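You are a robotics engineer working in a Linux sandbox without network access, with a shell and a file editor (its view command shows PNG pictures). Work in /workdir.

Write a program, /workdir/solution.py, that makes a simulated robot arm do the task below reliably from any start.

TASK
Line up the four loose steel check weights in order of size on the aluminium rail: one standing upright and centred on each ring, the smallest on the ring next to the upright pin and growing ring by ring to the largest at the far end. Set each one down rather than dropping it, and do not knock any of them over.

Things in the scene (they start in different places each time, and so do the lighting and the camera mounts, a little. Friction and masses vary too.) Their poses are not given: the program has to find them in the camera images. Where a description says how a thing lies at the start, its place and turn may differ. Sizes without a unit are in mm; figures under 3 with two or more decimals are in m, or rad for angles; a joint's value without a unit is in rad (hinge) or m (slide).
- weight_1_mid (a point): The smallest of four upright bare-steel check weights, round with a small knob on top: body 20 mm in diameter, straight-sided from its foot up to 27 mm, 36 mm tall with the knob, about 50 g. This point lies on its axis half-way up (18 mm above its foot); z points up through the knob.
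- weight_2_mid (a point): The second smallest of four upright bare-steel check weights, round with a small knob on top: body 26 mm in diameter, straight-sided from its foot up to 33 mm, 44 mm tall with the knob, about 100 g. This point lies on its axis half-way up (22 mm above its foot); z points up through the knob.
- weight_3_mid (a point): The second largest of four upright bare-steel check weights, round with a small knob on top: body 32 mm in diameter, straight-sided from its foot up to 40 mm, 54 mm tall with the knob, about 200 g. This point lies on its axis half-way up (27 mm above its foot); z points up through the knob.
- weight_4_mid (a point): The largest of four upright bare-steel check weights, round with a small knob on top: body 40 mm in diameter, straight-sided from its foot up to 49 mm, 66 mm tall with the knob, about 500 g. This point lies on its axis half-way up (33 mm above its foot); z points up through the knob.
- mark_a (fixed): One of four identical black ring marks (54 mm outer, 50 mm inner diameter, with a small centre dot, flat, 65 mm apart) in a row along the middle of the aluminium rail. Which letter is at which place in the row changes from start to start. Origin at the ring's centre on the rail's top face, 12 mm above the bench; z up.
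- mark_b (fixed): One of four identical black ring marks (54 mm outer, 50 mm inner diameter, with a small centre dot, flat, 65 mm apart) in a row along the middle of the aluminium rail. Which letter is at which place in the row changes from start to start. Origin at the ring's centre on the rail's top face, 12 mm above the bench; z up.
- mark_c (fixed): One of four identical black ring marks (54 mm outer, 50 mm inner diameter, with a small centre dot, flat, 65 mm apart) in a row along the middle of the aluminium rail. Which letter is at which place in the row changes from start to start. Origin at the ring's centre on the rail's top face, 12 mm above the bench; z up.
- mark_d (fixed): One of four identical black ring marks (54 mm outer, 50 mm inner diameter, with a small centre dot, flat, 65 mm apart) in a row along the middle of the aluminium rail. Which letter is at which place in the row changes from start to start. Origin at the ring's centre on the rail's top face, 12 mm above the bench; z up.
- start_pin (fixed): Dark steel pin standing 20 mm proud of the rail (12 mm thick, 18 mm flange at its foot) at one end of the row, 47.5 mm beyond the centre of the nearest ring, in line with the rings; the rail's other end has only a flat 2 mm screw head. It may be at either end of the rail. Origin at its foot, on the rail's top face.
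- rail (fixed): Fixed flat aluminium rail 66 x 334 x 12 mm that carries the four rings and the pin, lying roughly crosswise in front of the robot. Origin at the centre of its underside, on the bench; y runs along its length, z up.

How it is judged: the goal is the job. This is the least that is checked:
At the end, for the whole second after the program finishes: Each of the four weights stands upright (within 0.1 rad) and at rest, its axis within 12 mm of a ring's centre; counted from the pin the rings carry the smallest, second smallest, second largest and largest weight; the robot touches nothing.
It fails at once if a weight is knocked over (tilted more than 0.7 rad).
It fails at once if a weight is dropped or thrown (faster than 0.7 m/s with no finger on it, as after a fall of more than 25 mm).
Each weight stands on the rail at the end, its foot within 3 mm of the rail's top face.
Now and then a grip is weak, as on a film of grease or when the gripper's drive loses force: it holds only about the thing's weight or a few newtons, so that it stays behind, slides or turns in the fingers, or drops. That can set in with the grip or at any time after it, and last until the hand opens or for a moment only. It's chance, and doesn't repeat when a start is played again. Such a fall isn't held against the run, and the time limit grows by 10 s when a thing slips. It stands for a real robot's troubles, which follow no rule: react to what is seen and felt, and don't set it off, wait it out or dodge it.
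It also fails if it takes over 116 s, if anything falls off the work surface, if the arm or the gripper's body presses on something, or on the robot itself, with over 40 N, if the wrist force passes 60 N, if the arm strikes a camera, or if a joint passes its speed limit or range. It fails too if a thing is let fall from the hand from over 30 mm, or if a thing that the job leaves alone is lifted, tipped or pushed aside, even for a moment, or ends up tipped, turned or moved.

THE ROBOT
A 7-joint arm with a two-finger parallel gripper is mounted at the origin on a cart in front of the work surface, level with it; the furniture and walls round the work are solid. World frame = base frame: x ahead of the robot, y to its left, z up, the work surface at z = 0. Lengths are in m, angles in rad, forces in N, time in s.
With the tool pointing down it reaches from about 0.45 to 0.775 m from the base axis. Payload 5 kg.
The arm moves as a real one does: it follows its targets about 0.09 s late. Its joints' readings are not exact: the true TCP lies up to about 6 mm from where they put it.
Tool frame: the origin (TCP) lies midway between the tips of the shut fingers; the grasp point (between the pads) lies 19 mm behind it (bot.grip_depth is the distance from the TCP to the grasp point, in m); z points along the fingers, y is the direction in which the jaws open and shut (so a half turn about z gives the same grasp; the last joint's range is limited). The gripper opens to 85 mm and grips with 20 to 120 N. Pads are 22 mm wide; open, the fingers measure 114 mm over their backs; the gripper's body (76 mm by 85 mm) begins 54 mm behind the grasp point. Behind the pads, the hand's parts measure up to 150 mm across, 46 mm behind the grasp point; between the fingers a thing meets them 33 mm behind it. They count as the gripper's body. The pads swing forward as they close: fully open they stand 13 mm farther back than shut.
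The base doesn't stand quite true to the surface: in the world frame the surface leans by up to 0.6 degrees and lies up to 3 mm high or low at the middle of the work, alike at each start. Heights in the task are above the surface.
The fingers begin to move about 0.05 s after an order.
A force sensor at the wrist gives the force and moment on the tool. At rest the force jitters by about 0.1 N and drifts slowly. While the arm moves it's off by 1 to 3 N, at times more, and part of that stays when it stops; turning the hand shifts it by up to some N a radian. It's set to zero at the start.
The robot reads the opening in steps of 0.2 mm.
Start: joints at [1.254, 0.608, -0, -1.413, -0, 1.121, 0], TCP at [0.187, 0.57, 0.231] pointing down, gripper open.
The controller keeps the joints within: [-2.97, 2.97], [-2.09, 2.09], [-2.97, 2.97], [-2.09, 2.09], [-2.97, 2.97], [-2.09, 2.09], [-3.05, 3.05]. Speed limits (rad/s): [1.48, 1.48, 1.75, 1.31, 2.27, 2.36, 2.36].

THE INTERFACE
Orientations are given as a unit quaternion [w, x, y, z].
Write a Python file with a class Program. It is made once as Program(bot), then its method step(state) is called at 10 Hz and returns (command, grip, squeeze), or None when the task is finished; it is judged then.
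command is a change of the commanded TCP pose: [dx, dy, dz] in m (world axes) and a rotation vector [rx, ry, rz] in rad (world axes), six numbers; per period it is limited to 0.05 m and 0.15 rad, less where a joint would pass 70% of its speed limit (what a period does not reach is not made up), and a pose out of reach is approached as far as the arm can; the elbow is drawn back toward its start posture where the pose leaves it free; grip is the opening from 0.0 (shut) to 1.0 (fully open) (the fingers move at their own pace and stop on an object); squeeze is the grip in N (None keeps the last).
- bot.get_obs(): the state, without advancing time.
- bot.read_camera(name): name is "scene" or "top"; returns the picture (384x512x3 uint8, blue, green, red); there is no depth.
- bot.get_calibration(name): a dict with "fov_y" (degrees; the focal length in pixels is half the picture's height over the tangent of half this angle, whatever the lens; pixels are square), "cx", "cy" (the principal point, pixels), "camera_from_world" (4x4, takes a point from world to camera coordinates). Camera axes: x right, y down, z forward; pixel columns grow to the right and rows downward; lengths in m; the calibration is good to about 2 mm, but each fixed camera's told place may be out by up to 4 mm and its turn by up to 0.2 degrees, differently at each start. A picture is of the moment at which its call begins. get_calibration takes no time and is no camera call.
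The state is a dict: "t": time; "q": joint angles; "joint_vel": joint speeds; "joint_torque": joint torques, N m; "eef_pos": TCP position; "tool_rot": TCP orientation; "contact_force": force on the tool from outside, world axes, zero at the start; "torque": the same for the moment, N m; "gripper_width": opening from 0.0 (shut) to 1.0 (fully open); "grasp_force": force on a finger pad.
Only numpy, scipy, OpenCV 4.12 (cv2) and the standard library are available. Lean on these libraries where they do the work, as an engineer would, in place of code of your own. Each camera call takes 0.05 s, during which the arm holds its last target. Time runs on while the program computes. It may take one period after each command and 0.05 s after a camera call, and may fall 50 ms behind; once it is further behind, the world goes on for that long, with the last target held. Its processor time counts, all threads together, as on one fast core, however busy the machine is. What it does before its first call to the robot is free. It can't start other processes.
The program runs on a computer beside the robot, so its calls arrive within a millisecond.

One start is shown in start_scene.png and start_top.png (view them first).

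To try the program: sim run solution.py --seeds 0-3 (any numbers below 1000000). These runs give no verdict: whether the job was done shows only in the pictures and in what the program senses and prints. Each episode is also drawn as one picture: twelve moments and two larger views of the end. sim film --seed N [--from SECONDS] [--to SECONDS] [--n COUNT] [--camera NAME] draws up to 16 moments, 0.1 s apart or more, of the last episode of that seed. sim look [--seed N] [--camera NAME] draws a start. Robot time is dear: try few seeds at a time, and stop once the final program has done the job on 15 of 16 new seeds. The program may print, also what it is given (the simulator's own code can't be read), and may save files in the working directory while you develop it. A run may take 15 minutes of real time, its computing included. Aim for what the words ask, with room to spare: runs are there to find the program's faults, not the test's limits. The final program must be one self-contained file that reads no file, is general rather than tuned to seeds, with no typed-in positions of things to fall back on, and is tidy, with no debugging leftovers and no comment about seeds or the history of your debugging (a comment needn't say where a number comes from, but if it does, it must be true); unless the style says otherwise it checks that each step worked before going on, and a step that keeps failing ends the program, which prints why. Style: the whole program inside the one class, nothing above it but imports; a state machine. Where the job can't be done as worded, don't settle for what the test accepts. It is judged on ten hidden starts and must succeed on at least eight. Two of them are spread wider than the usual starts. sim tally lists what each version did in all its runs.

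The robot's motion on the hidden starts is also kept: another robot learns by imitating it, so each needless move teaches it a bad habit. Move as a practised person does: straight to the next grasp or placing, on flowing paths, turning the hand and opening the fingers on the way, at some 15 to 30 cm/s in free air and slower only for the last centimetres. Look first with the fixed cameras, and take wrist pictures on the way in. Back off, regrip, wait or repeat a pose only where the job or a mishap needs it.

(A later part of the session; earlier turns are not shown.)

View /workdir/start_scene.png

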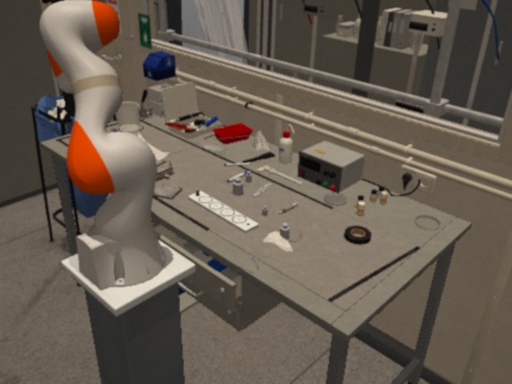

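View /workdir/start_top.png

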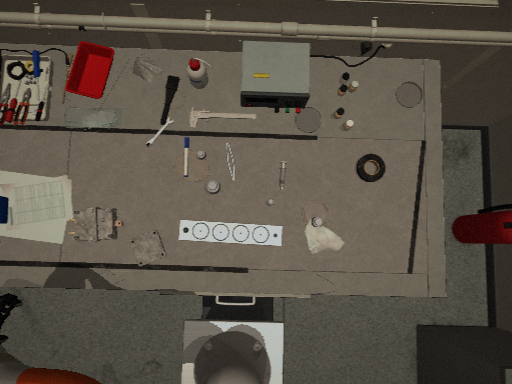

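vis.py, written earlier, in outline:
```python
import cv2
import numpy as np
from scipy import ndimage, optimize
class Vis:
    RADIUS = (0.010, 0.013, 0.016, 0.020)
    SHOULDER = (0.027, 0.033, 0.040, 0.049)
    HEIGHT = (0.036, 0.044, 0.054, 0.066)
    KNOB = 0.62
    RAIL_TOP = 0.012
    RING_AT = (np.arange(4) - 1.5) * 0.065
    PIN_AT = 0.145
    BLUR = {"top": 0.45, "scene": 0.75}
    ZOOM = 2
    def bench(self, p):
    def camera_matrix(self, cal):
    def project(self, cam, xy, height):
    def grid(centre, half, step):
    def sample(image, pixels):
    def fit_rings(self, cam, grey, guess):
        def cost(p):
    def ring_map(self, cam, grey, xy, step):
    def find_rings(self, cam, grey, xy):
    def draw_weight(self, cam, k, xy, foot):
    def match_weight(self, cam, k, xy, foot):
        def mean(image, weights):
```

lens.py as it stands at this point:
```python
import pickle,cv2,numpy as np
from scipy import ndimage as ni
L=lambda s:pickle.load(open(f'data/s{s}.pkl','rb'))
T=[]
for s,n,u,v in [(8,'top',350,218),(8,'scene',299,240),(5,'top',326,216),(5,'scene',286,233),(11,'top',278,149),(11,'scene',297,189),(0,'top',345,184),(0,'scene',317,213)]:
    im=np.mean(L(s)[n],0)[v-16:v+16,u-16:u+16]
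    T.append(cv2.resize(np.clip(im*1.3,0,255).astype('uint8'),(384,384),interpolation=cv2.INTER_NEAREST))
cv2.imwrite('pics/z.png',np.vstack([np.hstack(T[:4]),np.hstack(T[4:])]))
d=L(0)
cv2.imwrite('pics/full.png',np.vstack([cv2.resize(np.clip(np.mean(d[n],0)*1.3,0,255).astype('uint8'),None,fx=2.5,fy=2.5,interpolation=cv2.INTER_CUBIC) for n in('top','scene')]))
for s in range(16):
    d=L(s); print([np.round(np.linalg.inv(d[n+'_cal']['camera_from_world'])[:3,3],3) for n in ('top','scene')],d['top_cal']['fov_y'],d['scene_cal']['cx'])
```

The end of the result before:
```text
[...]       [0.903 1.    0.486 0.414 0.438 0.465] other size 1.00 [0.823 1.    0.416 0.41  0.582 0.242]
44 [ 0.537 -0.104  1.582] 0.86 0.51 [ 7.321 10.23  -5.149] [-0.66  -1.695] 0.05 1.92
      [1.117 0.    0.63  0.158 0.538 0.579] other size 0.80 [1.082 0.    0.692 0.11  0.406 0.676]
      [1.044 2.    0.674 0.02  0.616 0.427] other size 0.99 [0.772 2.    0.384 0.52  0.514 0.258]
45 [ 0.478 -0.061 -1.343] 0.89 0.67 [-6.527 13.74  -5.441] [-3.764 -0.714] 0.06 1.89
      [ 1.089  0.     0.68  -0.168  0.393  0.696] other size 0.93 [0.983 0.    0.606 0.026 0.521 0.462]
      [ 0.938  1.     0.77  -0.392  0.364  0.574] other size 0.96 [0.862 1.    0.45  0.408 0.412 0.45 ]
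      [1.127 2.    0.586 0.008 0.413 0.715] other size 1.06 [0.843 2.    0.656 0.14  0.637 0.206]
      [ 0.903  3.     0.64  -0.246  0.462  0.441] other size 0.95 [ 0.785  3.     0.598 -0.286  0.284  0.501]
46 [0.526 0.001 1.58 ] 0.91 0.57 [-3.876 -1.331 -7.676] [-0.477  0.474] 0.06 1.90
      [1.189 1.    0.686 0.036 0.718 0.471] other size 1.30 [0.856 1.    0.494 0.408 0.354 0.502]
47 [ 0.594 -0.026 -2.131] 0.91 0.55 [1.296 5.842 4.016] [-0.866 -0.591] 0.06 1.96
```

```bash
cd /workdir; cat > show.py <<'E'
import pickle,cv2,numpy as np,sys
R=[]
for s in sys.argv[1:]:
    d=pickle.load(open(f'data/s{s}.pkl','rb'));T=[]
    for name,box in (('top',(110,130,380,250)),('scene',(140,160,350,253))):
        im=np.clip(1.2*np.mean(d[name],0),0,255).astype('uint8')[box[1]:box[3],box[0]:box[2]]
        T.append(cv2.putText(cv2.resize(im,(720,320),interpolation=cv2.INTER_CUBIC),s,(5,25),0,.8,(0,255,255),2))
    R.append(np.hstack(T))
cv2.imwrite('pics/show.png',np.vstack(R))
E
python3 show.py 14 20 25 30 43 45
```

View /workdir/pics/show.png

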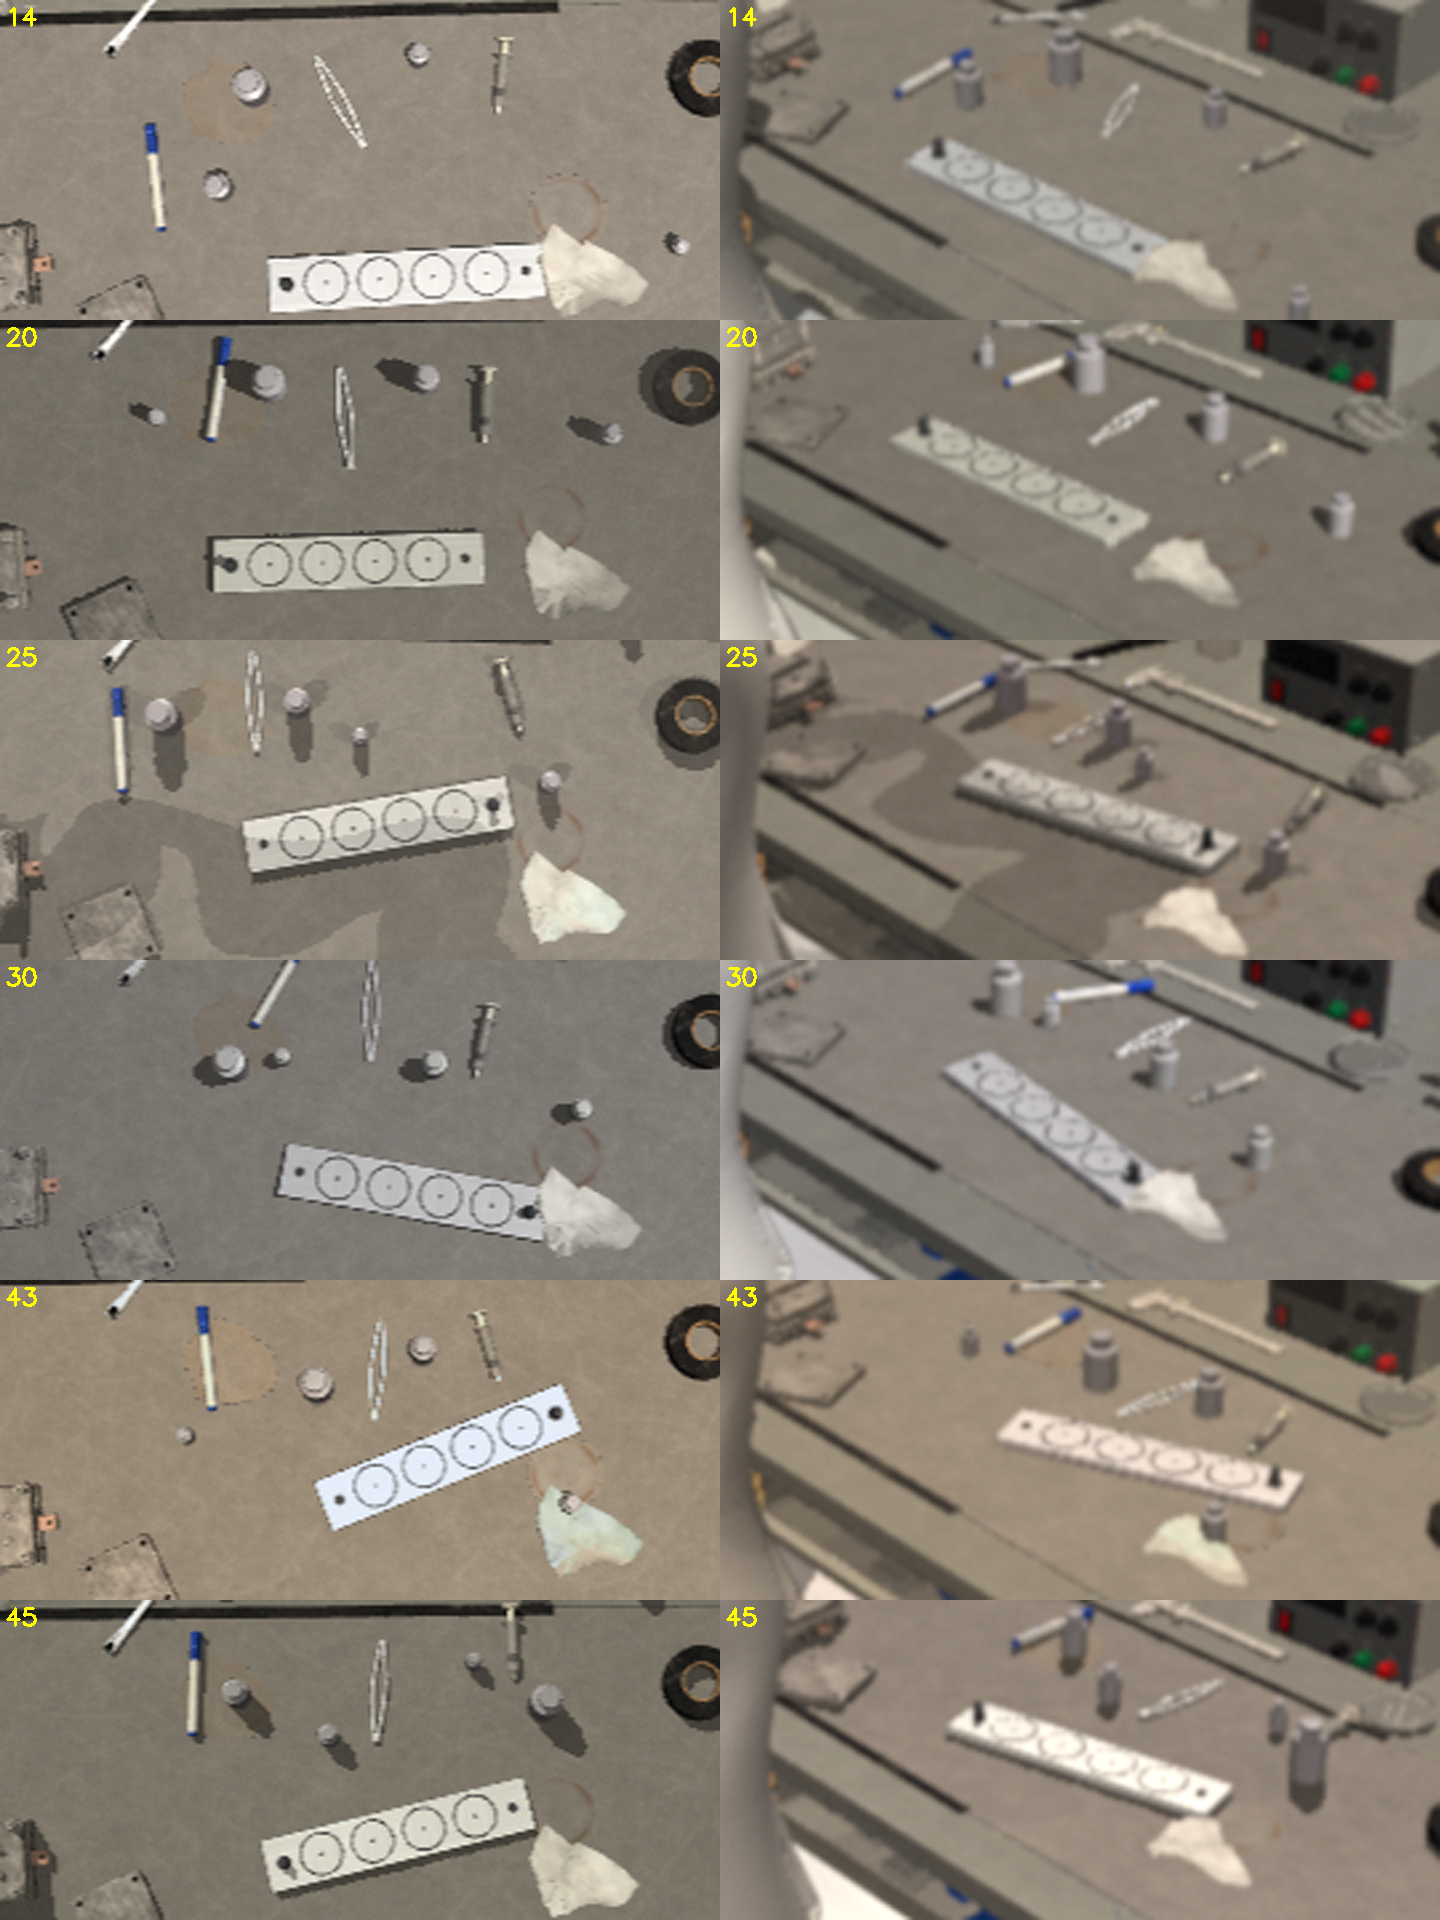

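```bash
cd /workdir; cat > vis2.py <<'E'
from vis import *
class Vis2(Vis):
    CH=3; EPS={'top':.035,'scene':.02}; SG={'top':.55,'scene':.3}; MEPS=.2; CL={'top':.5,'scene':.3}; WIN=3.5
    def bench(self,p): return 0*np.asarray(p)[...,0]+.002
    def edges(self, image, cam, floor):
        image = cv2.GaussianBlur(image, (0, 0), self.SG[cam] * self.ZOOM)
        gx, gy = (cv2.Sobel(image, -1, *d, scale=self.ZOOM / 8) for d in ((1, 0), (0, 1)))
        xx, yy, xy = (np.einsum("yxc,yxc->yx", a, b) for a, b in ((gx, gx), (gy, gy), (gx, gy)))
        return np.array([xx - yy, 2 * xy, xx + yy]) / (xx + yy + floor ** 2)

    def set_view(self, cam, bgr):
        ycc = cv2.cvtColor(np.log(bgr.astype(np.float32) + 20), cv2.COLOR_BGR2YCrCb) * np.float32([1, self.CH, self.CH])
        self.grey[cam] = ycc[..., 0].copy()
        self.view[cam] = self.edges(cv2.resize(ycc, None, fx=self.ZOOM, fy=self.ZOOM, interpolation=cv2.INTER_CUBIC), cam, self.EPS[cam])

    def draw_weight(self, cam, k, xy, foot):
        turn = np.linspace(0, 2 * np.pi, 24, endpoint=False)
        circle = np.c_[np.cos(turn), np.sin(turn)] * (self.RADIUS[k]-.0002)
        scale = np.array([1,1,self.KNOB*.9,self.KNOB])[:,None,None]
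        h = np.array([0,self.SHOULDER[k],self.SHOULDER[k],self.HEIGHT[k]])[:,None]
        rims = (self.project(cam, xy + circle * scale, foot + h) - self.project(cam, xy, foot + self.SHOULDER[k])) * self.ZOOM
        corner = np.floor(rims.min((0, 1))) - 4 * self.ZOOM
        size = (np.ceil(rims.max((0, 1))) + 4 * self.ZOOM + 1 - corner).astype(int)
        fine = np.zeros((size[1] * 4, size[0] * 4, 3), np.uint8)
        rims = np.round(((rims - corner) * 4 + 1.5) * 16).astype(np.int32)
        for (low, high), side in zip((rims[:2], rims[2:]), self.SIDE[cam]):
            cv2.fillConvexPoly(fine, cv2.convexHull(np.vstack([low, high])), side, shift=4)
            cv2.fillConvexPoly(fine, high, (255, 0, 255), shift=4)
        cover = cv2.resize(fine, tuple(size), interpolation=cv2.INTER_AREA).astype(np.float32) / 255
        gap = cv2.distanceTransform((cover[..., 2] < 0.5).astype(np.uint8), cv2.DIST_L2, 5) / self.ZOOM
        model = self.edges(cv2.GaussianBlur(cover[..., :2], (0, 0), self.BLUR[cam] * self.ZOOM), cam, self.MEPS)
        plain = np.clip(self.WIN+.5 - gap, 0, 1) * np.clip(1 - 4 * model[2], 0, 1)
        model[:2] /= model[2].sum()
        model[2] = -self.CL[cam] * plain / plain.sum()
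        return model, corner
    SIDE={'top':((0,130,255),(150,0,255)),'scene':((200,150,255),(200,150,255))}

    def match_weight(self, cam, k, xy, foot):
        model, corner = self.draw_weight(cam, k, (xy[0,0]+xy[-1,-1])/2, foot)
        at = (self.project(cam, xy, foot + self.SHOULDER[k]) + 0.5) * self.ZOOM - 0.5 + corner
        ends = at[[0,0,-1,-1],[0,-1,0,-1]]
        low = np.floor(ends.min(0)) - 2
        size = (np.ceil(ends.max(0)) + 2 - low).astype(int) + model.shape[:0:-1]
        score = sum(cv2.matchTemplate(cv2.getRectSubPix(v, tuple(size), tuple(low + (size - 1) / 2)), m, cv2.TM_CCORR) for v, m in zip(self.view[cam], model))
        return self.sample(score, at - low)

    def align(self, r):
        # rail as a whole, shift search in the scene camera
        step=.002
        c, s = np.cos(r[2]), np.sin(r[2]);R=np.array([[c, s], [-s, c]])
        def flat(cam, m): return self.sample(self.grey[cam], self.project(cam, r[:2] + self.grid((0,0),(.13+m,.03+m),step) @ R, self.RAIL_TOP))
        a=cv2.GaussianBlur(flat('top',0),(0,0),1);b=flat('scene',.04)
        hp=lambda x:x-cv2.GaussianBlur(x,(0,0),4)
        b=cv2.morphologyEx(b,cv2.MORPH_BLACKHAT,np.ones((13,13)));a=cv2.morphologyEx(a,cv2.MORPH_BLACKHAT,np.ones((13,13)))
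        sc=cv2.matchTemplate(b,a,cv2.TM_CCOEFF_NORMED)
        g=self.grid((0,0),.04,step).reshape(-1,2)[sc.argmax()]@R
        return self.fit_rings('scene',self.grey['scene'],r+np.r_[g,0])
E
cat > t2.py <<'E'
import pickle,time,sys
from vis2 import *
from multiprocessing import Pool
cv2.setNumThreads(1)
np.set_printoptions(precision=3,suppress=True,linewidth=200)
def run(s,verbose=False):
    d=pickle.load(open(f'data/s{s}.pkl','rb'));v=Vis2();v.P={};v.view={};v.grey={}
    t0=time.process_time()
    for n in('top','scene'): v.P[n]=v.camera_matrix(d[n+'_cal']); v.set_view(n,np.mean(d[n][:2],0))
    r,q=v.find_rings('top',v.grey['top'],v.grid((.6,0),(.3,.45),.002))
    r2,q2=v.align(r)
    sh=v.project('scene',r2[:2],.012)-v.project('scene',r[:2],.012)
    v.P['scene'][:2]+=np.outer(sh,v.P['scene'][2])
    t1=time.process_time()
    C=[]
    for c in v.grid((.6,0),(.16,.48),.16).reshape(-1,2):
        xy=v.grid(c,.084,.002)
        for k in range(4):
            a=v.match_weight('top',k,xy,0);b=ndimage.maximum_filter(v.match_weight('scene',k,xy,0),3)
            sc=a+b
            pk=(sc==ndimage.maximum_filter(sc,11))&(sc>.1);pk[[0,-1]]=0;pk[:,[0,-1]]=0
            for i,j in zip(*np.nonzero(pk)):
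                if .4<np.linalg.norm(xy[i,j])<.87:C.append((sc[i,j],k,*xy[i,j],a[i,j],b[i,j]))
    C=np.array(sorted(C)[::-1]);t2=time.process_time()
    ch={}
    for c in C:
        if c[1] not in ch and all(np.linalg.norm(c[2:4]-o[2:4])>.025 for o in ch.values()): ch[c[1]]=c
    out='%d q %.2f %.2f t %.1f |'%(s,q,q2,t2-t0);M=[]
    for k in range(4):
        o=[c[0] for c in C if c[1]==k and all(np.linalg.norm(c[2:4]-o[2:4])>.025 for o in ch.values())]+[.1]
        w=[c[0] for c in C if c[1]!=k and np.linalg.norm(c[2:4]-ch[k][2:4])<.025]+[.1]
        out+=' %.2f+%.2f sz %.2f fp %.2f |'%(*ch[k][4:],w[0],o[0]);M.append([ch[k][0],w[0],o[0],*ch[k][2:4]])
    return out,M
if __name__=='__main__':
    R=Pool(4).map(run,range(48))
    for o,m in R: print(o)
    M=np.array([m for o,m in R]);np.save('M.npy',M)
    print(np.sort((M[...,0]-M[...,2]).ravel())[:10],np.sort((M[...,0]-M[...,1]).ravel())[:10])
    p=M[...,3:];print(p.min((0,1)),p.max((0,1)),np.sort(np.linalg.norm(p,axis=-1).ravel())[[0,1,2,-3,-2,-1]])
    print(np.sort([min(np.linalg.norm(q[i]-q[j]) for i in range(4) for j in range(i)) for q in p])[:8])
E
OMP_NUM_THREADS=1 python3 t2.py
```

```text
0 q 0.87 0.69 t 0.4 | 0.46+0.37 sz 0.61 fp 0.60 | 0.35+0.43 sz 0.75 fp 0.10 | 0.36+0.40 sz 0.66 fp 0.10 | 0.57+0.44 sz 0.41 fp 0.15 |
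1 q 0.88 0.70 t 0.3 | 0.41+0.42 sz 0.69 fp 0.68 | 0.32+0.43 sz 0.52 fp 0.18 | 0.30+0.28 sz 0.45 fp 0.44 | 0.50+0.35 sz 0.46 fp 0.35 |
2 q 0.88 0.67 t 0.3 | 0.31+0.28 sz 0.41 fp 0.49 | 0.31+0.28 sz 0.57 fp 0.38 | 0.32+0.13 sz 0.38 fp 0.34 | 0.45+0.32 sz 0.42 fp 0.25 |
3 q 0.86 0.71 t 0.4 | 0.37+0.51 sz 0.52 fp 0.82 | 0.49+0.39 sz 0.72 fp 0.30 | 0.44+0.52 sz 0.81 fp 0.10 | 0.47+0.40 sz 0.60 fp 0.19 |
4 q 0.88 0.55 t 0.3 | 0.47+0.58 sz 0.62 fp 0.79 | 0.38+0.56 sz 0.70 fp 0.13 | 0.52+0.32 sz 0.54 fp 0.80 | 0.53+0.53 sz 0.55 fp 0.45 |
5 q 0.89 0.70 t 0.3 | 0.42+0.65 sz 0.85 fp 0.78 | 0.36+0.48 sz 0.65 fp 0.31 | 0.44+0.46 sz 0.72 fp 0.10 | 0.30+0.44 sz 0.48 fp 0.47 |
6 q 0.91 0.68 t 0.4 | 0.33+0.47 sz 0.59 fp 0.57 | 0.36+0.47 sz 0.68 fp 0.10 | 0.46+0.46 sz 0.50 fp 0.10 | 0.54+0.45 sz 0.47 fp 0.21 |
7 q 0.90 0.71 t 0.3 | 0.36+0.55 sz 0.59 fp 0.67 | 0.41+0.47 sz 0.73 fp 0.15 | 0.39+0.50 sz 0.63 fp 0.10 | 0.42+0.40 sz 0.57 fp 0.23 |
8 q 0.89 0.72 t 0.3 | 0.47+0.53 sz 0.74 fp 0.67 | 0.53+0.48 sz 0.79 fp 0.16 | 0.49+0.53 sz 0.69 fp 0.10 | 0.52+0.51 sz 0.58 fp 0.47 |
9 q 0.88 0.68 t 0.4 | 0.35+0.45 sz 0.80 fp 0.76 | 0.31+0.21 sz 0.64 fp 0.27 | 0.39+0.47 sz 0.45 fp 0.10 | 0.42+0.37 sz 0.55 fp 0.15 |
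10 q 0.89 0.52 t 0.3 | 0.50+0.53 sz 0.76 fp 0.69 | 0.29+0.47 sz 0.62 fp 0.17 | 0.57+0.41 sz 0.69 fp 0.10 | 0.51+0.32 sz 0.35 fp 0.40 |
11 q 0.87 0.50 t 0.3 | 0.24+0.37 sz 0.43 fp 0.59 | 0.46+0.33 sz 0.60 fp 0.41 | 0.39+0.28 sz 0.56 fp 0.41 | 0.42+0.25 sz 0.41 fp 0.29 |
12 q 0.89 0.53 t 0.3 | 0.64+0.00 sz 0.25 fp 0.52 | 0.49+0.42 sz 0.68 fp 0.21 | 0.55+0.40 sz 0.57 fp 0.10 | 0.61+0.48 sz 0.60 fp 0.39 |
13 q 0.89 0.67 t 0.3 | 0.48+0.52 sz 0.71 fp 0.72 | 0.41+0.46 sz 0.62 fp 0.19 | 0.53+0.35 sz 0.62 fp 0.10 | 0.53+0.50 sz 0.51 fp 0.21 |
14 q 0.88 0.72 t 0.3 | 0.33+0.46 sz 0.45 fp 0.68 | 0.46+0.25 sz 0.54 fp 0.18 | 0.46+0.32 sz 0.57 fp 0.10 | 0.52+0.35 sz 0.38 fp 0.38 |
15 q 0.90 0.72 t 0.3 | 0.32+0.42 sz 0.53 fp 0.71 | 0.47+0.39 sz 0.63 fp 0.19 | 0.51+0.32 sz 0.55 fp 0.10 | 0.59+0.39 sz 0.51 fp 0.42 |
16 q 0.87 0.67 t 0.3 | 0.48+0.60 sz 0.72 fp 0.56 | 0.37+0.51 sz 0.71 fp 0.10 | 0.40+0.19 sz 0.29 fp 0.10 | 0.39+0.45 sz 0.51 fp 0.24 |
17 q 0.89 0.44 t 0.3 | 0.65+0.16 sz 0.17 fp 0.80 | 0.25+0.44 sz 0.47 fp 0.64 | 0.36+0.44 sz 0.63 fp 0.58 | 0.41+0.26 sz 0.38 fp 0.33 |
18 q 0.89 0.57 t 0.3 | 0.51+0.53 sz 0.74 fp 0.86 | 0.52+0.56 sz 0.74 fp 0.24 | 0.55+0.48 sz 0.66 fp 0.10 | 0.51+0.45 sz 0.52 fp 0.35 |
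19 q 0.88 0.72 t 0.3 | 0.46+0.17 sz 0.40 fp 0.60 | 0.49+0.14 sz 0.46 fp 0.10 | 0.48+0.20 sz 0.42 fp 0.10 | 0.48+0.40 sz 0.47 fp 0.33 |
20 q 0.88 0.67 t 0.3 | 0.51+0.48 sz 0.48 fp 0.53 | 0.31+0.37 sz 0.66 fp 0.10 | 0.46+0.24 sz 0.69 fp 0.10 | 0.42+0.25 sz 0.66 fp 0.23 |
21 q 0.90 0.66 t 0.3 | 0.36+0.53 sz 0.67 fp 0.59 | 0.21+0.44 sz 0.48 fp 0.15 | 0.29+0.41 sz 0.55 fp 0.10 | 0.29+0.43 sz 0.45 fp 0.18 |
22 q 0.90 0.50 t 0.3 | 0.45+0.48 sz 0.64 fp 0.79 | 0.46+0.41 sz 0.70 fp 0.18 | 0.52+0.29 sz 0.52 fp 0.10 | 0.51+0.43 sz 0.56 fp 0.44 |
23 q 0.85 0.64 t 0.3 | 0.35+0.38 sz 0.41 fp 0.56 | 0.37+0.36 sz 0.58 fp 0.29 | 0.44+0.43 sz 0.53 fp 0.11 | 0.45+0.39 sz 0.53 fp 0.15 |
24 q 0.90 0.49 t 0.3 | 0.65+0.12 sz 0.15 fp 0.54 | 0.30+0.46 sz 0.52 fp 0.50 | 0.35+0.42 sz 0.66 fp 0.52 | 0.43+0.34 sz 0.43 fp 0.42 |
25 q 0.82 0.43 t 0.3 | 0.27+0.20 sz 0.10 fp 0.33 | 0.33+0.16 sz 0.41 fp 0.13 | 0.35+0.27 sz 0.61 fp 0.15 | 0.41+0.19 sz 0.45 fp 0.10 |
26 q 0.91 0.65 t 0.3 | 0.47+0.50 sz 0.68 fp 0.57 | 0.43+0.38 sz 0.53 fp 0.10 | 0.48+0.45 sz 0.67 fp 0.11 | 0.54+0.35 sz 0.57 fp 0.41 |
27 q 0.88 0.59 t 0.3 | 0.65+-0.01 sz 0.19 fp 0.60 | 0.42+0.42 sz 0.62 fp 0.17 | 0.43+0.39 sz 0.56 fp 0.10 | 0.51+0.31 sz 0.42 fp 0.20 |
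28 q 0.89 0.52 t 0.3 | 0.68+0.09 sz 0.27 fp 0.58 | 0.23+0.35 sz 0.46 fp 0.43 | 0.35+0.34 sz 0.42 fp 0.21 | 0.47+0.40 sz 0.51 fp 0.34 |
29 q 0.87 0.63 t 0.3 | 0.61+0.45 sz 0.77 fp 0.64 | 0.52+0.47 sz 0.60 fp 0.18 | 0.62+0.39 sz 0.73 fp 0.10 | 0.58+0.48 sz 0.52 fp 0.35 |
30 q 0.88 0.47 t 0.3 | 0.47+0.15 sz 0.10 fp 0.53 | 0.26+0.24 sz 0.62 fp 0.22 | 0.38+0.11 sz 0.47 fp 0.28 | 0.48+0.30 sz 0.50 fp 0.16 |
31 q 0.86 0.60 t 0.3 | 0.34+0.42 sz 0.57 fp 0.59 | 0.22+0.38 sz 0.48 fp 0.19 | 0.39+0.34 sz 0.50 fp 0.10 | 0.42+0.26 sz 0.33 fp 0.21 |
32 q 0.89 0.72 t 0.3 | 0.36+0.49 sz 0.59 fp 0.72 | 0.48+0.22 sz 0.55 fp 0.22 | 0.40+0.35 sz 0.53 fp 0.10 | 0.36+0.39 sz 0.45 fp 0.40 |
33 q 0.90 0.67 t 0.3 | 0.52+0.04 sz 0.10 fp 0.38 | 0.23+0.16 sz 0.29 fp 0.22 | 0.45+0.08 sz 0.40 fp 0.10 | 0.38+0.13 sz 0.42 fp 0.19 |
34 q 0.89 0.50 t 0.3 | 0.36+0.42 sz 0.57 fp 0.76 | 0.26+0.42 sz 0.51 fp 0.20 | 0.36+0.42 sz 0.61 fp 0.10 | 0.40+0.33 sz 0.54 fp 0.38 |
35 q 0.89 0.73 t 0.3 | 0.35+0.45 sz 0.67 fp 0.69 | 0.34+0.43 sz 0.67 fp 0.20 | 0.39+0.37 sz 0.67 fp 0.10 | 0.47+0.45 sz 0.37 fp 0.32 |
36 q 0.89 0.60 t 0.3 | 0.46+0.60 sz 0.82 fp 0.71 | 0.39+0.43 sz 0.60 fp 0.25 | 0.46+0.26 sz 0.47 fp 0.10 | 0.46+0.45 sz 0.49 fp 0.37 |
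37 q 0.90 0.70 t 0.3 | 0.40+0.56 sz 0.50 fp 0.68 | 0.36+0.58 sz 0.75 fp 0.18 | 0.37+0.34 sz 0.45 fp 0.10 | 0.49+0.50 sz 0.51 fp 0.29 |
38 q 0.89 0.55 t 0.3 | 0.67+0.19 sz 0.28 fp 0.62 | 0.41+0.44 sz 0.52 fp 0.47 | 0.34+0.33 sz 0.53 fp 0.22 | 0.45+0.52 sz 0.58 fp 0.41 |
39 q 0.90 0.49 t 0.3 | 0.56+0.46 sz 0.80 fp 0.62 | 0.57+0.42 sz 0.70 fp 0.10 | 0.52+0.47 sz 0.51 fp 0.10 | 0.49+0.34 sz 0.49 fp 0.16 |
40 q 0.89 0.46 t 0.3 | 0.69+0.16 sz 0.20 fp 0.80 | 0.36+0.43 sz 0.64 fp 0.67 | 0.32+0.38 sz 0.61 fp 0.31 | 0.43+0.51 sz 0.40 fp 0.42 |
41 q 0.86 0.67 t 0.3 | 0.49+0.54 sz 0.60 fp 0.72 | 0.45+0.34 sz 0.78 fp 0.18 | 0.55+0.52 sz 0.55 fp 0.10 | 0.51+0.40 sz 0.67 fp 0.40 |
42 q 0.89 0.50 t 0.3 | 0.69+0.21 sz 0.30 fp 0.63 | 0.30+0.28 sz 0.59 fp 0.33 | 0.31+0.39 sz 0.49 fp 0.11 | 0.36+0.28 sz 0.31 fp 0.19 |
43 q 0.89 0.71 t 0.3 | 0.48+0.59 sz 0.77 fp 0.59 | 0.15+0.24 sz 0.28 fp 0.17 | 0.49+0.44 sz 0.64 fp 0.10 | 0.51+0.55 sz 0.62 fp 0.14 |
44 q 0.85 0.50 t 0.4 | 0.28+0.22 sz 0.13 fp 0.49 | 0.35+0.31 sz 0.42 fp 0.33 | 0.38+0.27 sz 0.59 fp 0.34 | 0.40+0.40 sz 0.50 fp 0.23 |
45 q 0.86 0.67 t 0.3 | 0.36+0.34 sz 0.59 fp 0.67 | 0.21+0.44 sz 0.57 fp 0.48 | 0.34+0.16 sz 0.51 fp 0.42 | 0.39+0.33 sz 0.45 fp 0.27 |
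46 q 0.89 0.53 t 0.3 | 0.50+0.55 sz 0.82 fp 0.68 | 0.48+0.37 sz 0.59 fp 0.15 | 0.47+0.30 sz 0.48 fp 0.10 | 0.40+0.44 sz 0.44 fp 0.20 |
47 q 0.89 0.49 t 0.3 | 0.48+0.53 sz 0.73 fp 0.82 | 0.52+0.32 sz 0.62 fp 0.29 | 0.52+0.27 sz 0.43 fp 0.10 | 0.51+0.43 sz 0.48 fp 0.30 |
[0.009 0.009 0.013 0.013 0.027 0.029 0.034 0.04  0.042 0.045] [-0.124 -0.119 -0.012 -0.01   0.001  0.009  0.01   0.01   0.012  0.014]
[ 0.396 -0.42 ] [0.722 0.366] [0.445 0.463 0.473 0.721 0.723 0.723]
[0.037 0.064 0.065 0.068 0.075 0.08  0.087 0.087]
```

```bash
cd /workdir; cat > vis3.py <<'E'
from vis2 import *
class Vis3(Vis):
    BLUR = {"top": 0.55, "scene": 0.65}
    def bench(self,p): return 0*np.asarray(p)[...,0]+.002
    align=Vis2.align
    CH=3.5; SIG=.09; SHC=.6; SHW=.25
    def set_view(self, cam, bgr):
        def ycc(im): return (cv2.cvtColor(im.astype(np.float32), cv2.COLOR_BGR2YCrCb) - np.float32([0,.5,.5])) * np.float32([1, self.CH, self.CH])
        self.view[cam] = cv2.GaussianBlur(ycc(bgr),(0,0),.55 if cam=='top' else .3)
        self.grey[cam] = np.log(ycc(bgr)[..., 0] + 20)
        self.back[cam] = ycc(cv2.medianBlur(np.round(bgr).astype(np.uint8), 25))

    def round_spots(self):
        step=.002
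        xy=self.grid((.58,0),(.28,.56),step)
        pix=self.project('top',xy,.037)
        flat=cv2.GaussianBlur(self.sample(self.grey['top'],pix),(0,0),.8)
        g=np.array(np.gradient(flat));g/=np.sqrt((g*g).sum(0)+.05**2)
        d=self.grid((0,0),.03,step);r=np.linalg.norm(d,axis=-1)+1e-9
        S=[]
        for R in self.RADIUS:
            w=np.exp(-.5*((r-R)/.0013)**2);w/=w.sum()
            S.append(sum(cv2.filter2D(g[i],-1,-w*d[...,i]/r) for i in range(2)))
        S=np.array(S);best=S.max(0)
        reach=np.linalg.norm(xy,axis=-1)
        pk=(best==ndimage.maximum_filter(best,11))&(reach>.38)&(reach<.85)
        o=np.argsort(-best[pk])[:30]
        return [(s,k,self.unproject('top',p,self.SHOULDER[k])) for s,k,p in zip(best[pk][o],S.argmax(0)[pk][o],pix[pk][o])]

    def unproject(self,cam,pix,h):
        P=self.P[cam];H=np.c_[P[:,:2],P[:,2]*(h+.002)+P[:,3]];q=np.linalg.solve(H,np.r_[pix,1]);return q[:2]/q[2]

    def draw_weight(self, cam, k, xy, foot):
        turn = np.linspace(0, 2 * np.pi, 24, endpoint=False)
        circle = np.c_[np.cos(turn), np.sin(turn)] * (self.RADIUS[k]-.0002)
        scale = np.array([1,1,self.KNOB*.9,self.KNOB])[:,None,None]
        h = np.array([0,self.SHOULDER[k],self.SHOULDER[k],self.HEIGHT[k]])[:,None]
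        rims = self.project(cam, xy + circle * scale, foot + h)
        rims -= rims[1].mean(0)
        radius = rims[1,:,0].max()
        corner = np.floor(rims.min((0, 1))) - 2
        size = (np.ceil(rims.max((0, 1))) + 3 - corner).astype(int)
        fine = np.zeros((size[1] * 8, size[0] * 8, 4), np.uint8)
        rims = np.round(((rims - corner) * 8 + 3.5) * 16).astype(np.int32)
        for face, colour in zip((rims[:2], rims[1], rims[2:], rims[3]), 255*np.eye(4)):
            cv2.fillConvexPoly(fine, cv2.convexHull(face.reshape(-1,2)), colour.tolist(), shift=4)
        cover = cv2.resize(fine, tuple(size), interpolation=cv2.INTER_AREA).astype(np.float32) / 255
        cover = cv2.GaussianBlur(cover, (0, 0), self.BLUR[cam])
        keep = cover.sum(-1) > .05
        offset = np.argwhere(keep)[:, ::-1] + corner
        u, v = offset.T / radius
        cover = cover[keep]
        if cam=='scene': v=u*u
        return offset, cover.sum(-1,keepdims=True), np.hstack([cover, cover[:,:3]*u[:,None], cover[:,:3]*v[:,None]])

    def patches(self, cam, k, xy, foot):
        offset, alpha, basis = self.draw_weight(cam, k, xy.mean(0), foot)
        at = self.project(cam, xy, foot + self.SHOULDER[k])[:,None] + offset
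        return self.sample(self.view[cam], at), self.sample(self.back[cam], at), alpha, basis

    def learn(self, found):
        self.tone={}
        for cam in self.view:
            A,b=[],[]
            for k,xy in found:
                seen,back,alpha,basis=self.patches(cam,k,xy[cam][None],0)
                A.append(basis*alpha);b.append((seen[0]-(1-alpha)*back[0])*alpha)
            A=np.vstack(A);b=np.vstack(b)
            m=b.sum(0)/A[:,:4].sum();prior=np.outer(np.arange(10)<4,m)
            self.tone[cam]=prior+np.linalg.solve(A.T@A+.2*np.eye(10),A.T@(b-A@prior))

    def evidence(self, cam, k, xy, foot):
        seen,back,alpha,basis=self.patches(cam,k,xy,foot)
        def misfit(model, shade):
            e=(seen-model)/(self.SIG*(back[...,:1].mean()*.5+seen[...,:1]*.5+10))
            plain=np.log1p((e*e).sum(-1))
            sh=shade/(self.SIG*(back[...,:1].mean()*.5+seen[...,:1]*.5+10))
            t=np.clip(-(e*sh).sum(-1)/((sh*sh).sum(-1)+1e-6),0,.55)
            e=e+t[...,None]*sh
            return np.minimum(plain,np.log1p((e*e).sum(-1))+self.SHC+t)
        rest=(1-alpha)*back
        a=misfit(back,back);b=misfit(rest+(basis@self.tone[cam]).astype(np.float32),rest)
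        return (np.minimum(a,2.0)-b).sum(-1)/np.sqrt(len(alpha))

    def locate(self,k,xy,foot,half,step):
        g=self.grid(xy,half,step);pts=g.reshape(-1,2)
        a,b=(self.evidence(c,k,pts,foot).reshape(g.shape[:2]) for c in('top','scene'))
        bb=ndimage.maximum_filter(b,3)
        i=(a+bb).argmax()
        return (a+bb).max(),{'top':pts[i],'scene':pts[(b+.3*a).argmax()]},a.flat[i],bb.flat[i]
E
cat > t3.py <<'E'
import pickle,time,sys
from vis3 import *
from multiprocessing import Pool
cv2.setNumThreads(1)
np.set_printoptions(precision=2,suppress=True,linewidth=200)
def run(s,verbose=False):
    d=pickle.load(open(f'data/s{s}.pkl','rb'));v=Vis3();v.P={};v.view={};v.grey={};v.back={}
    t0=time.process_time()
    for n in('top','scene'): v.P[n]=v.camera_matrix(d[n+'_cal']); v.set_view(n,np.mean(d[n][:2],0))
    r,q=v.find_rings('top',v.grey['top'],v.grid((.6,0),(.3,.45),.002))
    r2,q2=v.align(r)
    sh=v.project('scene',r2[:2],.012)-v.project('scene',r[:2],.012)
    v.P['scene'][:2]+=np.outer(sh,v.P['scene'][2])
    sp=v.round_spots()
    v.learn([(k,{'top':p,'scene':p}) for _,k,p in sp[:3]])
    T=[[v.locate(k,p,0,.006,.002) for k in range(4)] for _,_,p in sp]
    S=np.array([[t[0] for t in row] for row in T])
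    ks,ii=optimize.linear_sum_assignment(-S.T)
    fp=np.delete(S,ii,0).max(0)
    out='%2d t %.1f %s %s|'%(s,time.process_time()-t0,np.array([x[0] for x in sp[:5]]),''.join(str(sp[i][1]) for i in ii));M=[]
    for k,i in zip(ks,ii):
        w=np.delete(S[i],k).max()
        out+=' #%d %4.1f+%4.1f sz%5.1f fp%5.1f |'%(i,*T[i][k][2:],w,fp[k]);M.append([S[i,k],w,fp[k],*T[i][k][1]['top']])
    return out,M
if __name__=='__main__':
    R=Pool(4).map(run,range(48))
    for o,m in R: print(o)
    M=np.array([m for o,m in R]);np.save('M.npy',M);np.set_printoptions(precision=3)
    print(np.sort((M[...,0]-M[...,2]).ravel())[:10],np.sort((M[...,0]-M[...,1]).ravel())[:10])
    p=M[...,3:];print(p.min((0,1)),p.max((0,1)),np.sort(np.linalg.norm(p,axis=-1).ravel())[[0,1,2,-3,-2,-1]])
    print(np.sort([min(np.linalg.norm(q[i]-q[j]) for i in range(4) for j in range(i)) for q in p])[:8])
E
OMP_NUM_THREADS=1 python3 t3.py
```

```text
 0 t 0.6 [0.88 0.81 0.78 0.77 0.76] 0003| #4  2.1+ 1.6 sz -7.0 fp  1.6 | #5  2.6+ 3.2 sz  6.4 fp -0.1 | #1  0.2+ 3.9 sz  6.7 fp -3.9 | #2  3.1+ 4.9 sz  8.5 fp-13.5 |
 1 t 0.6 [0.86 0.73 0.68 0.67 0.65] 0003| #10  3.9+ 3.3 sz -0.3 fp -0.3 | #7  3.3+ 3.4 sz  6.4 fp -0.5 | #2  5.1+ 3.5 sz  8.3 fp -2.3 | #1 12.1+ 3.1 sz 11.5 fp -8.7 |
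 2 t 0.6 [0.85 0.8  0.75 0.75 0.75] 0123| #1 -2.7+-2.3 sz -9.8 fp -7.2 | #3 -4.4+-3.2 sz -4.4 fp -9.7 | #4 -4.4+-5.5 sz -4.5 fp-13.2 | #2  6.6+-6.8 sz -3.4 fp-20.4 |
 3 t 0.6 [0.85 0.79 0.78 0.76 0.74] 0013| #1  0.5+ 0.4 sz -1.1 fp -1.1 | #2 -0.6+-0.1 sz -1.8 fp -5.8 | #3 -0.6+-1.2 sz -1.9 fp -9.2 | #0  6.9+-6.8 sz -2.5 fp-16.5 |
 4 t 0.6 [0.9  0.75 0.75 0.73 0.69] 0013| #15  3.7+ 3.3 sz -5.3 fp -1.0 | #5  5.1+ 3.0 sz  7.2 fp -2.1 | #2  7.3+ 2.8 sz  7.7 fp -6.4 | #1 11.8+ 4.3 sz 10.0 fp -8.6 |
 5 t 0.6 [0.9  0.84 0.81 0.75 0.7 ] 0113| #1 -0.1+ 2.3 sz  2.0 fp -4.9 | #3 -2.7+ 1.2 sz -2.9 fp -6.4 | #2  4.0+ 1.2 sz  3.9 fp -8.8 | #0  1.3+-9.2 sz -9.1 fp-16.9 |
 6 t 0.6 [0.88 0.83 0.8  0.76 0.72] 0003| #5  4.8+ 3.3 sz -1.4 fp -1.0 | #3  4.1+ 1.6 sz  4.4 fp -1.2 | #2  4.7+-0.5 sz  2.2 fp -3.5 | #1  9.9+ 2.4 sz  9.2 fp -7.5 |
 7 t 0.6 [0.89 0.84 0.8  0.71 0.68] 0003| #18 -1.2+ 0.0 sz -9.5 fp -6.2 | #2 -2.9+-1.5 sz -2.7 fp -8.4 | #4 -4.1+-4.7 sz -7.2 fp -9.9 | #0  6.4+-5.8 sz -1.9 fp-16.2 |
 8 t 0.6 [0.87 0.83 0.82 0.82 0.77] 0023| #5  4.4+ 5.4 sz -1.3 fp -5.7 | #3  4.1+ 6.0 sz  5.0 fp -7.6 | #1  8.7+ 7.9 sz  8.9 fp-12.4 | #2  5.1+ 8.2 sz  6.7 fp-21.0 |
 9 t 0.6 [0.87 0.79 0.77 0.76 0.71] 0013| #2  1.5+ 1.1 sz -0.3 fp  0.0 | #3 -0.2+-0.7 sz -0.7 fp -6.1 | #1  4.3+-0.8 sz  3.8 fp -9.8 | #0 -0.2+-8.1 sz -5.0 fp-19.1 |
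10 t 0.6 [0.86 0.76 0.76 0.66 0.65] 0013| #15  1.6+ 0.7 sz -4.8 fp -2.0 | #2  0.9+-0.2 sz  2.3 fp -4.7 | #1  4.4+ 0.3 sz  5.7 fp -7.3 | #4  5.8+-1.0 sz  6.1 fp -7.0 |
11 t 0.6 [0.85 0.84 0.84 0.82 0.76] 0301| #5 -0.2+-2.3 sz-10.1 fp -3.4 | #25  1.0+-4.8 sz -1.3 fp -5.5 | #17 -0.7+-6.0 sz -1.8 fp -8.7 | #18 -0.0+-9.9 sz -2.1 fp-14.4 |
12 t 0.6 [0.91 0.86 0.84 0.83 0.72] 0103| #16  1.4+ 0.3 sz -1.9 fp -5.9 | #3  3.7+ 0.4 sz  4.1 fp-11.1 | #2  3.0+-0.6 sz  0.5 fp-11.9 | #1  8.9+ 0.1 sz  6.9 fp-13.0 |
13 t 0.6 [0.86 0.85 0.84 0.82 0.77] 0023| #5  5.1+ 4.0 sz  0.7 fp -1.7 | #3  3.8+ 4.1 sz  6.0 fp -3.0 | #2  7.9+ 3.4 sz  9.0 fp -7.7 | #1  6.9+ 2.7 sz  5.8 fp-15.6 |
14 t 0.6 [0.84 0.84 0.82 0.74 0.72] 0133| #2  2.3+ 1.1 sz  1.3 fp -0.6 | #1  2.3+ 1.8 sz  2.3 fp -3.7 | #3  3.6+ 1.5 sz  3.8 fp -7.0 | #0  3.0+-7.1 sz -5.5 fp-13.5 |
15 t 0.6 [0.9  0.83 0.81 0.79 0.66] 0023| #5  2.3+ 0.0 sz -6.5 fp -2.1 | #2  3.5+ 2.2 sz  4.9 fp -3.7 | #3  2.4+ 1.7 sz  4.6 fp -6.5 | #1  8.4+ 1.6 sz  6.1 fp -8.0 |
16 t 0.6 [0.92 0.81 0.79 0.79 0.76] 0003| #5  4.0+ 3.8 sz -1.9 fp -2.5 | #2  4.3+ 4.4 sz  6.5 fp -3.6 | #3  2.3+ 2.1 sz  5.0 fp -7.9 | #1  6.8+ 5.0 sz  6.0 fp-15.3 |
17 t 0.6 [0.89 0.82 0.8  0.76 0.72] 0013| #3  1.7+-0.5 sz -1.0 fp  1.2 | #1  5.3+ 0.2 sz  4.4 fp -1.6 | #2  3.0+-1.4 sz  3.5 fp -8.0 | #0  3.9+-9.4 sz -5.4 fp-18.9 |
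18 t 0.6 [0.86 0.81 0.78 0.77 0.76] 0133| #14 -0.8+ 0.5 sz -9.0 fp -1.1 | #2 -0.8+ 0.9 sz  0.2 fp -1.7 | #3 -1.3+-0.0 sz -0.8 fp -5.8 | #0  5.9+-7.3 sz -3.1 fp-11.6 |
19 t 0.6 [0.92 0.76 0.76 0.74 0.7 ] 1021| #21  1.0+ 0.4 sz -0.5 fp -0.4 | #2  3.9+-1.4 sz  3.9 fp -1.1 | #3  4.1+-4.8 sz  0.6 fp -5.0 | #1  2.5+-6.5 sz -3.4 fp -8.5 |
20 t 0.6 [0.86 0.84 0.83 0.74 0.74] 0023| #1  7.4+ 8.7 sz  3.3 fp -3.2 | #3  3.5+12.8 sz 13.3 fp -4.0 | #2 11.6+14.2 sz 19.6 fp -6.3 | #0 16.6+17.4 sz 22.9 fp-14.8 |
21 t 0.6 [0.86 0.7  0.7  0.69 0.65] 0013| #1  1.1+ 1.8 sz  1.4 fp  1.9 | #2  2.8+ 0.9 sz  3.3 fp -6.5 | #6  1.5+-0.2 sz  2.0 fp-10.4 | #0  4.4+-6.9 sz -2.4 fp-17.8 |
22 t 0.6 [0.89 0.86 0.84 0.81 0.77] 0023| #5  3.3+ 2.7 sz -5.2 fp -4.2 | #2  5.3+ 3.9 sz  6.3 fp -4.5 | #3  3.9+ 3.1 sz  4.7 fp -7.1 | #1  7.6+ 4.4 sz  7.2 fp-10.9 |
23 t 0.6 [0.84 0.8  0.77 0.76 0.72] 0123| #3  5.1+ 7.9 sz -0.4 fp -6.7 | #2  9.1+ 9.4 sz 14.7 fp -8.5 | #0 11.6+14.6 sz 21.8 fp-12.0 | #1 13.9+17.6 sz 21.6 fp-22.7 |
24 t 0.6 [0.89 0.8  0.79 0.77 0.72] 0123| #7  2.2+ 0.0 sz -8.1 fp -4.6 | #4  3.0+ 0.0 sz  2.5 fp -4.7 | #3  3.2+ 0.5 sz  2.2 fp -7.0 | #1  5.0+ 1.0 sz  1.5 fp -9.3 |
25 t 0.6 [0.83 0.78 0.77 0.73 0.72] 0023| #3  4.7+ 6.7 sz  0.8 fp -3.7 | #0  5.6+10.4 sz 15.3 fp -5.7 | #2 11.2+11.2 sz 18.8 fp -9.2 | #1 15.1+14.2 sz 21.1 fp-18.1 |
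26 t 0.6 [0.89 0.86 0.81 0.8  0.79] 0033| #1 -1.6+-1.4 sz -6.0 fp -5.4 | #10 -3.4+-1.8 sz -4.9 fp -6.6 | #4 -4.6+-2.4 sz -6.4 fp -9.4 | #0  9.2+-9.1 sz -1.8 fp-19.2 |
27 t 0.6 [0.88 0.88 0.81 0.8  0.71] 0023| #15 -0.9+-1.4 sz -4.9 fp -6.0 | #2  4.7+ 2.2 sz  6.1 fp -9.3 | #3  4.3+ 2.7 sz  7.7 fp-11.8 | #0  9.9+ 1.2 sz  8.5 fp-14.9 |
28 t 0.6 [0.89 0.85 0.79 0.77 0.74] 0003| #7  2.3+ 1.2 sz -5.6 fp  0.9 | #3  1.1+ 0.0 sz  2.0 fp -0.6 | #2  3.1+ 1.5 sz  6.1 fp -4.6 | #1  6.0+ 1.9 sz  5.7 fp -9.5 |
29 t 0.6 [0.88 0.86 0.83 0.79 0.76] 0013| #5  3.7+ 2.8 sz -2.4 fp -0.3 | #3  4.0+ 4.9 sz  5.5 fp -2.8 | #2  6.6+ 4.2 sz  7.2 fp -8.4 | #1  7.5+ 3.0 sz  6.5 fp-17.1 |
30 t 0.6 [0.89 0.87 0.84 0.84 0.82] 0013| #4  1.1+-3.4 sz-10.9 fp -2.5 | #0  1.7+-3.6 sz  0.4 fp -5.4 | #2  2.1+-5.0 sz -0.1 fp -9.5 | #3  0.6+-6.5 sz  0.6 fp-16.7 |
31 t 0.6 [0.88 0.84 0.84 0.83 0.76] 0031| #4  0.2+-1.3 sz -8.4 fp -1.3 | #3 -2.0+-0.6 sz -1.8 fp -3.1 | #0  0.3+-1.7 sz -7.4 fp -7.5 | #1 -4.3+-6.0 sz -6.0 fp-14.7 |
32 t 0.6 [0.87 0.76 0.75 0.74 0.7 ] 1003| #12  2.3+-0.3 sz -1.2 fp -1.0 | #2  0.7+-2.2 sz  1.6 fp -4.5 | #1 -0.3+-5.0 sz -2.5 fp -5.4 | #0  5.9+-7.4 sz -3.3 fp -6.7 |
33 t 0.6 [0.83 0.79 0.77 0.76 0.66] 0013| #22  3.0+-0.3 sz -4.5 fp -1.1 | #4  3.4+ 0.9 sz  4.5 fp -2.8 | #1  6.6+ 0.6 sz  6.3 fp -4.8 | #2  9.6+ 1.8 sz  9.4 fp-12.1 |
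34 t 0.6 [0.86 0.8  0.79 0.77 0.77] 1013| #22  1.4+ 2.1 sz -0.3 fp  1.9 | #2  4.7+ 1.6 sz  5.6 fp -0.3 | #1  2.3+-0.8 sz  2.6 fp -9.0 | #0  4.3+-4.8 sz -1.3 fp-18.1 |
35 t 0.6 [0.9  0.84 0.8  0.7  0.66] 0133| #3 -1.2+ 0.7 sz -2.5 fp -2.8 | #1 -1.1+ 0.2 sz -1.8 fp -3.2 | #6 -0.1+-2.4 sz -1.5 fp -5.9 | #0 11.0+-9.6 sz -0.6 fp-11.0 |
36 t 0.6 [0.86 0.77 0.77 0.74 0.72] 0003| #4 -2.4+-0.5 sz -9.3 fp -5.1 | #5 -2.6+-2.7 sz -3.6 fp -6.7 | #1 -4.1+-4.3 sz -4.8 fp -8.7 | #0  7.8+-8.0 sz -1.6 fp-11.1 |
37 t 0.6 [0.88 0.82 0.67 0.67 0.66] 0023| #8 -1.2+ 1.2 sz -1.2 fp -2.9 | #5 -0.5+ 1.6 sz  0.2 fp -4.0 | #2  1.5+ 1.9 sz  2.2 fp -6.7 | #0  5.7+-6.2 sz -3.5 fp-11.4 |
38 t 0.6 [0.91 0.82 0.79 0.78 0.67] 0033| #2 -1.1+-0.8 sz -5.2 fp -3.2 | #4 -3.2+-1.2 sz -4.3 fp -7.6 | #3 -2.6+-3.3 sz -6.2 fp-11.0 | #0 11.9+-6.5 sz  0.3 fp-18.9 |
39 t 0.6 [0.89 0.87 0.84 0.81 0.75] 0013| #6  3.1+ 2.4 sz -3.1 fp -2.3 | #1  3.6+ 1.6 sz  4.9 fp -3.5 | #3  2.4+ 1.8 sz  4.5 fp -6.7 | #2  8.8+ 3.0 sz  8.0 fp-11.3 |
40 t 0.6 [0.85 0.84 0.82 0.71 0.69] 0133| #5 -1.3+-1.7 sz-10.0 fp -3.2 | #9 -2.6+-2.4 sz -3.0 fp -6.0 | #3 -2.5+-6.1 sz -4.4 fp-11.3 | #1  6.9+-8.0 sz -1.5 fp-17.4 |
41 t 0.6 [0.87 0.82 0.8  0.79 0.79] 0021| #5  2.2+ 3.5 sz -1.3 fp -1.8 | #2  3.1+ 2.5 sz  2.9 fp -1.4 | #1  4.6+ 0.9 sz  4.4 fp -4.1 | #3  3.1+ 2.2 sz  2.7 fp -4.8 |
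42 t 0.6 [0.88 0.87 0.83 0.82 0.79] 0013| #4  1.8+ 0.3 sz -0.7 fp -1.0 | #2  4.1+-0.1 sz  3.7 fp -4.9 | #0 -1.0+-1.7 sz -1.6 fp-10.9 | #1  0.8+-7.9 sz -4.6 fp-21.0 |
43 t 0.6 [0.9  0.79 0.77 0.74 0.65] 0123| #17 -2.4+ 0.7 sz -7.1 fp -3.7 | #2 -0.1+ 0.4 sz -0.4 fp -4.7 | #3 -1.4+ 0.6 sz -1.3 fp -6.6 | #0  6.2+-6.5 sz -3.4 fp-12.8 |
44 t 0.6 [0.82 0.8  0.76 0.75 0.7 ] 0013| #9  4.7+-2.9 sz -6.0 fp -3.6 | #0  1.9+-4.7 sz -0.2 fp -8.7 | #1  4.4+-1.7 sz  4.7 fp -9.6 | #3  5.1+-4.5 sz  7.5 fp-20.7 |
45 t 0.6 [0.77 0.76 0.72 0.7  0.69] 0020| #2 -1.5+ 1.2 sz -5.2 fp -1.4 | #3  0.2+-1.2 sz -1.0 fp -5.2 | #0  2.6+-9.7 sz-10.2 fp -8.4 | #11 -2.6+-11.5 sz -4.9 fp-16.3 |
46 t 0.6 [0.88 0.84 0.78 0.78 0.72] 1001| #27  0.1+-1.6 sz -6.2 fp -1.8 | #3 -0.4+ 0.3 sz  3.7 fp -7.7 | #2  1.0+-0.6 sz  2.3 fp -7.2 | #1  2.6+-0.7 sz  0.4 fp-10.3 |
47 t 0.6 [0.87 0.86 0.85 0.83 0.82] 0023| #3  5.3+ 4.3 sz  1.3 fp -1.3 | #5  5.8+ 4.4 sz  7.8 fp -1.7 | #0  7.0+ 4.3 sz  7.5 fp -7.2 | #2  7.7+ 6.6 sz  8.6 fp-15.8 |
[0.076 0.087 0.096 0.127 0.184 0.288 0.323 0.485 0.786 0.857] [-9.246 -7.859 -6.982 -6.54  -5.351 -4.947 -4.349 -4.149 -3.775 -3.545]
[ 0.41  -0.439] [0.721 0.437] [0.528 0.535 0.536 0.78  0.78  0.784]
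[0.007 0.046 0.063 0.064 0.065 0.083 0.089 0.089]
```

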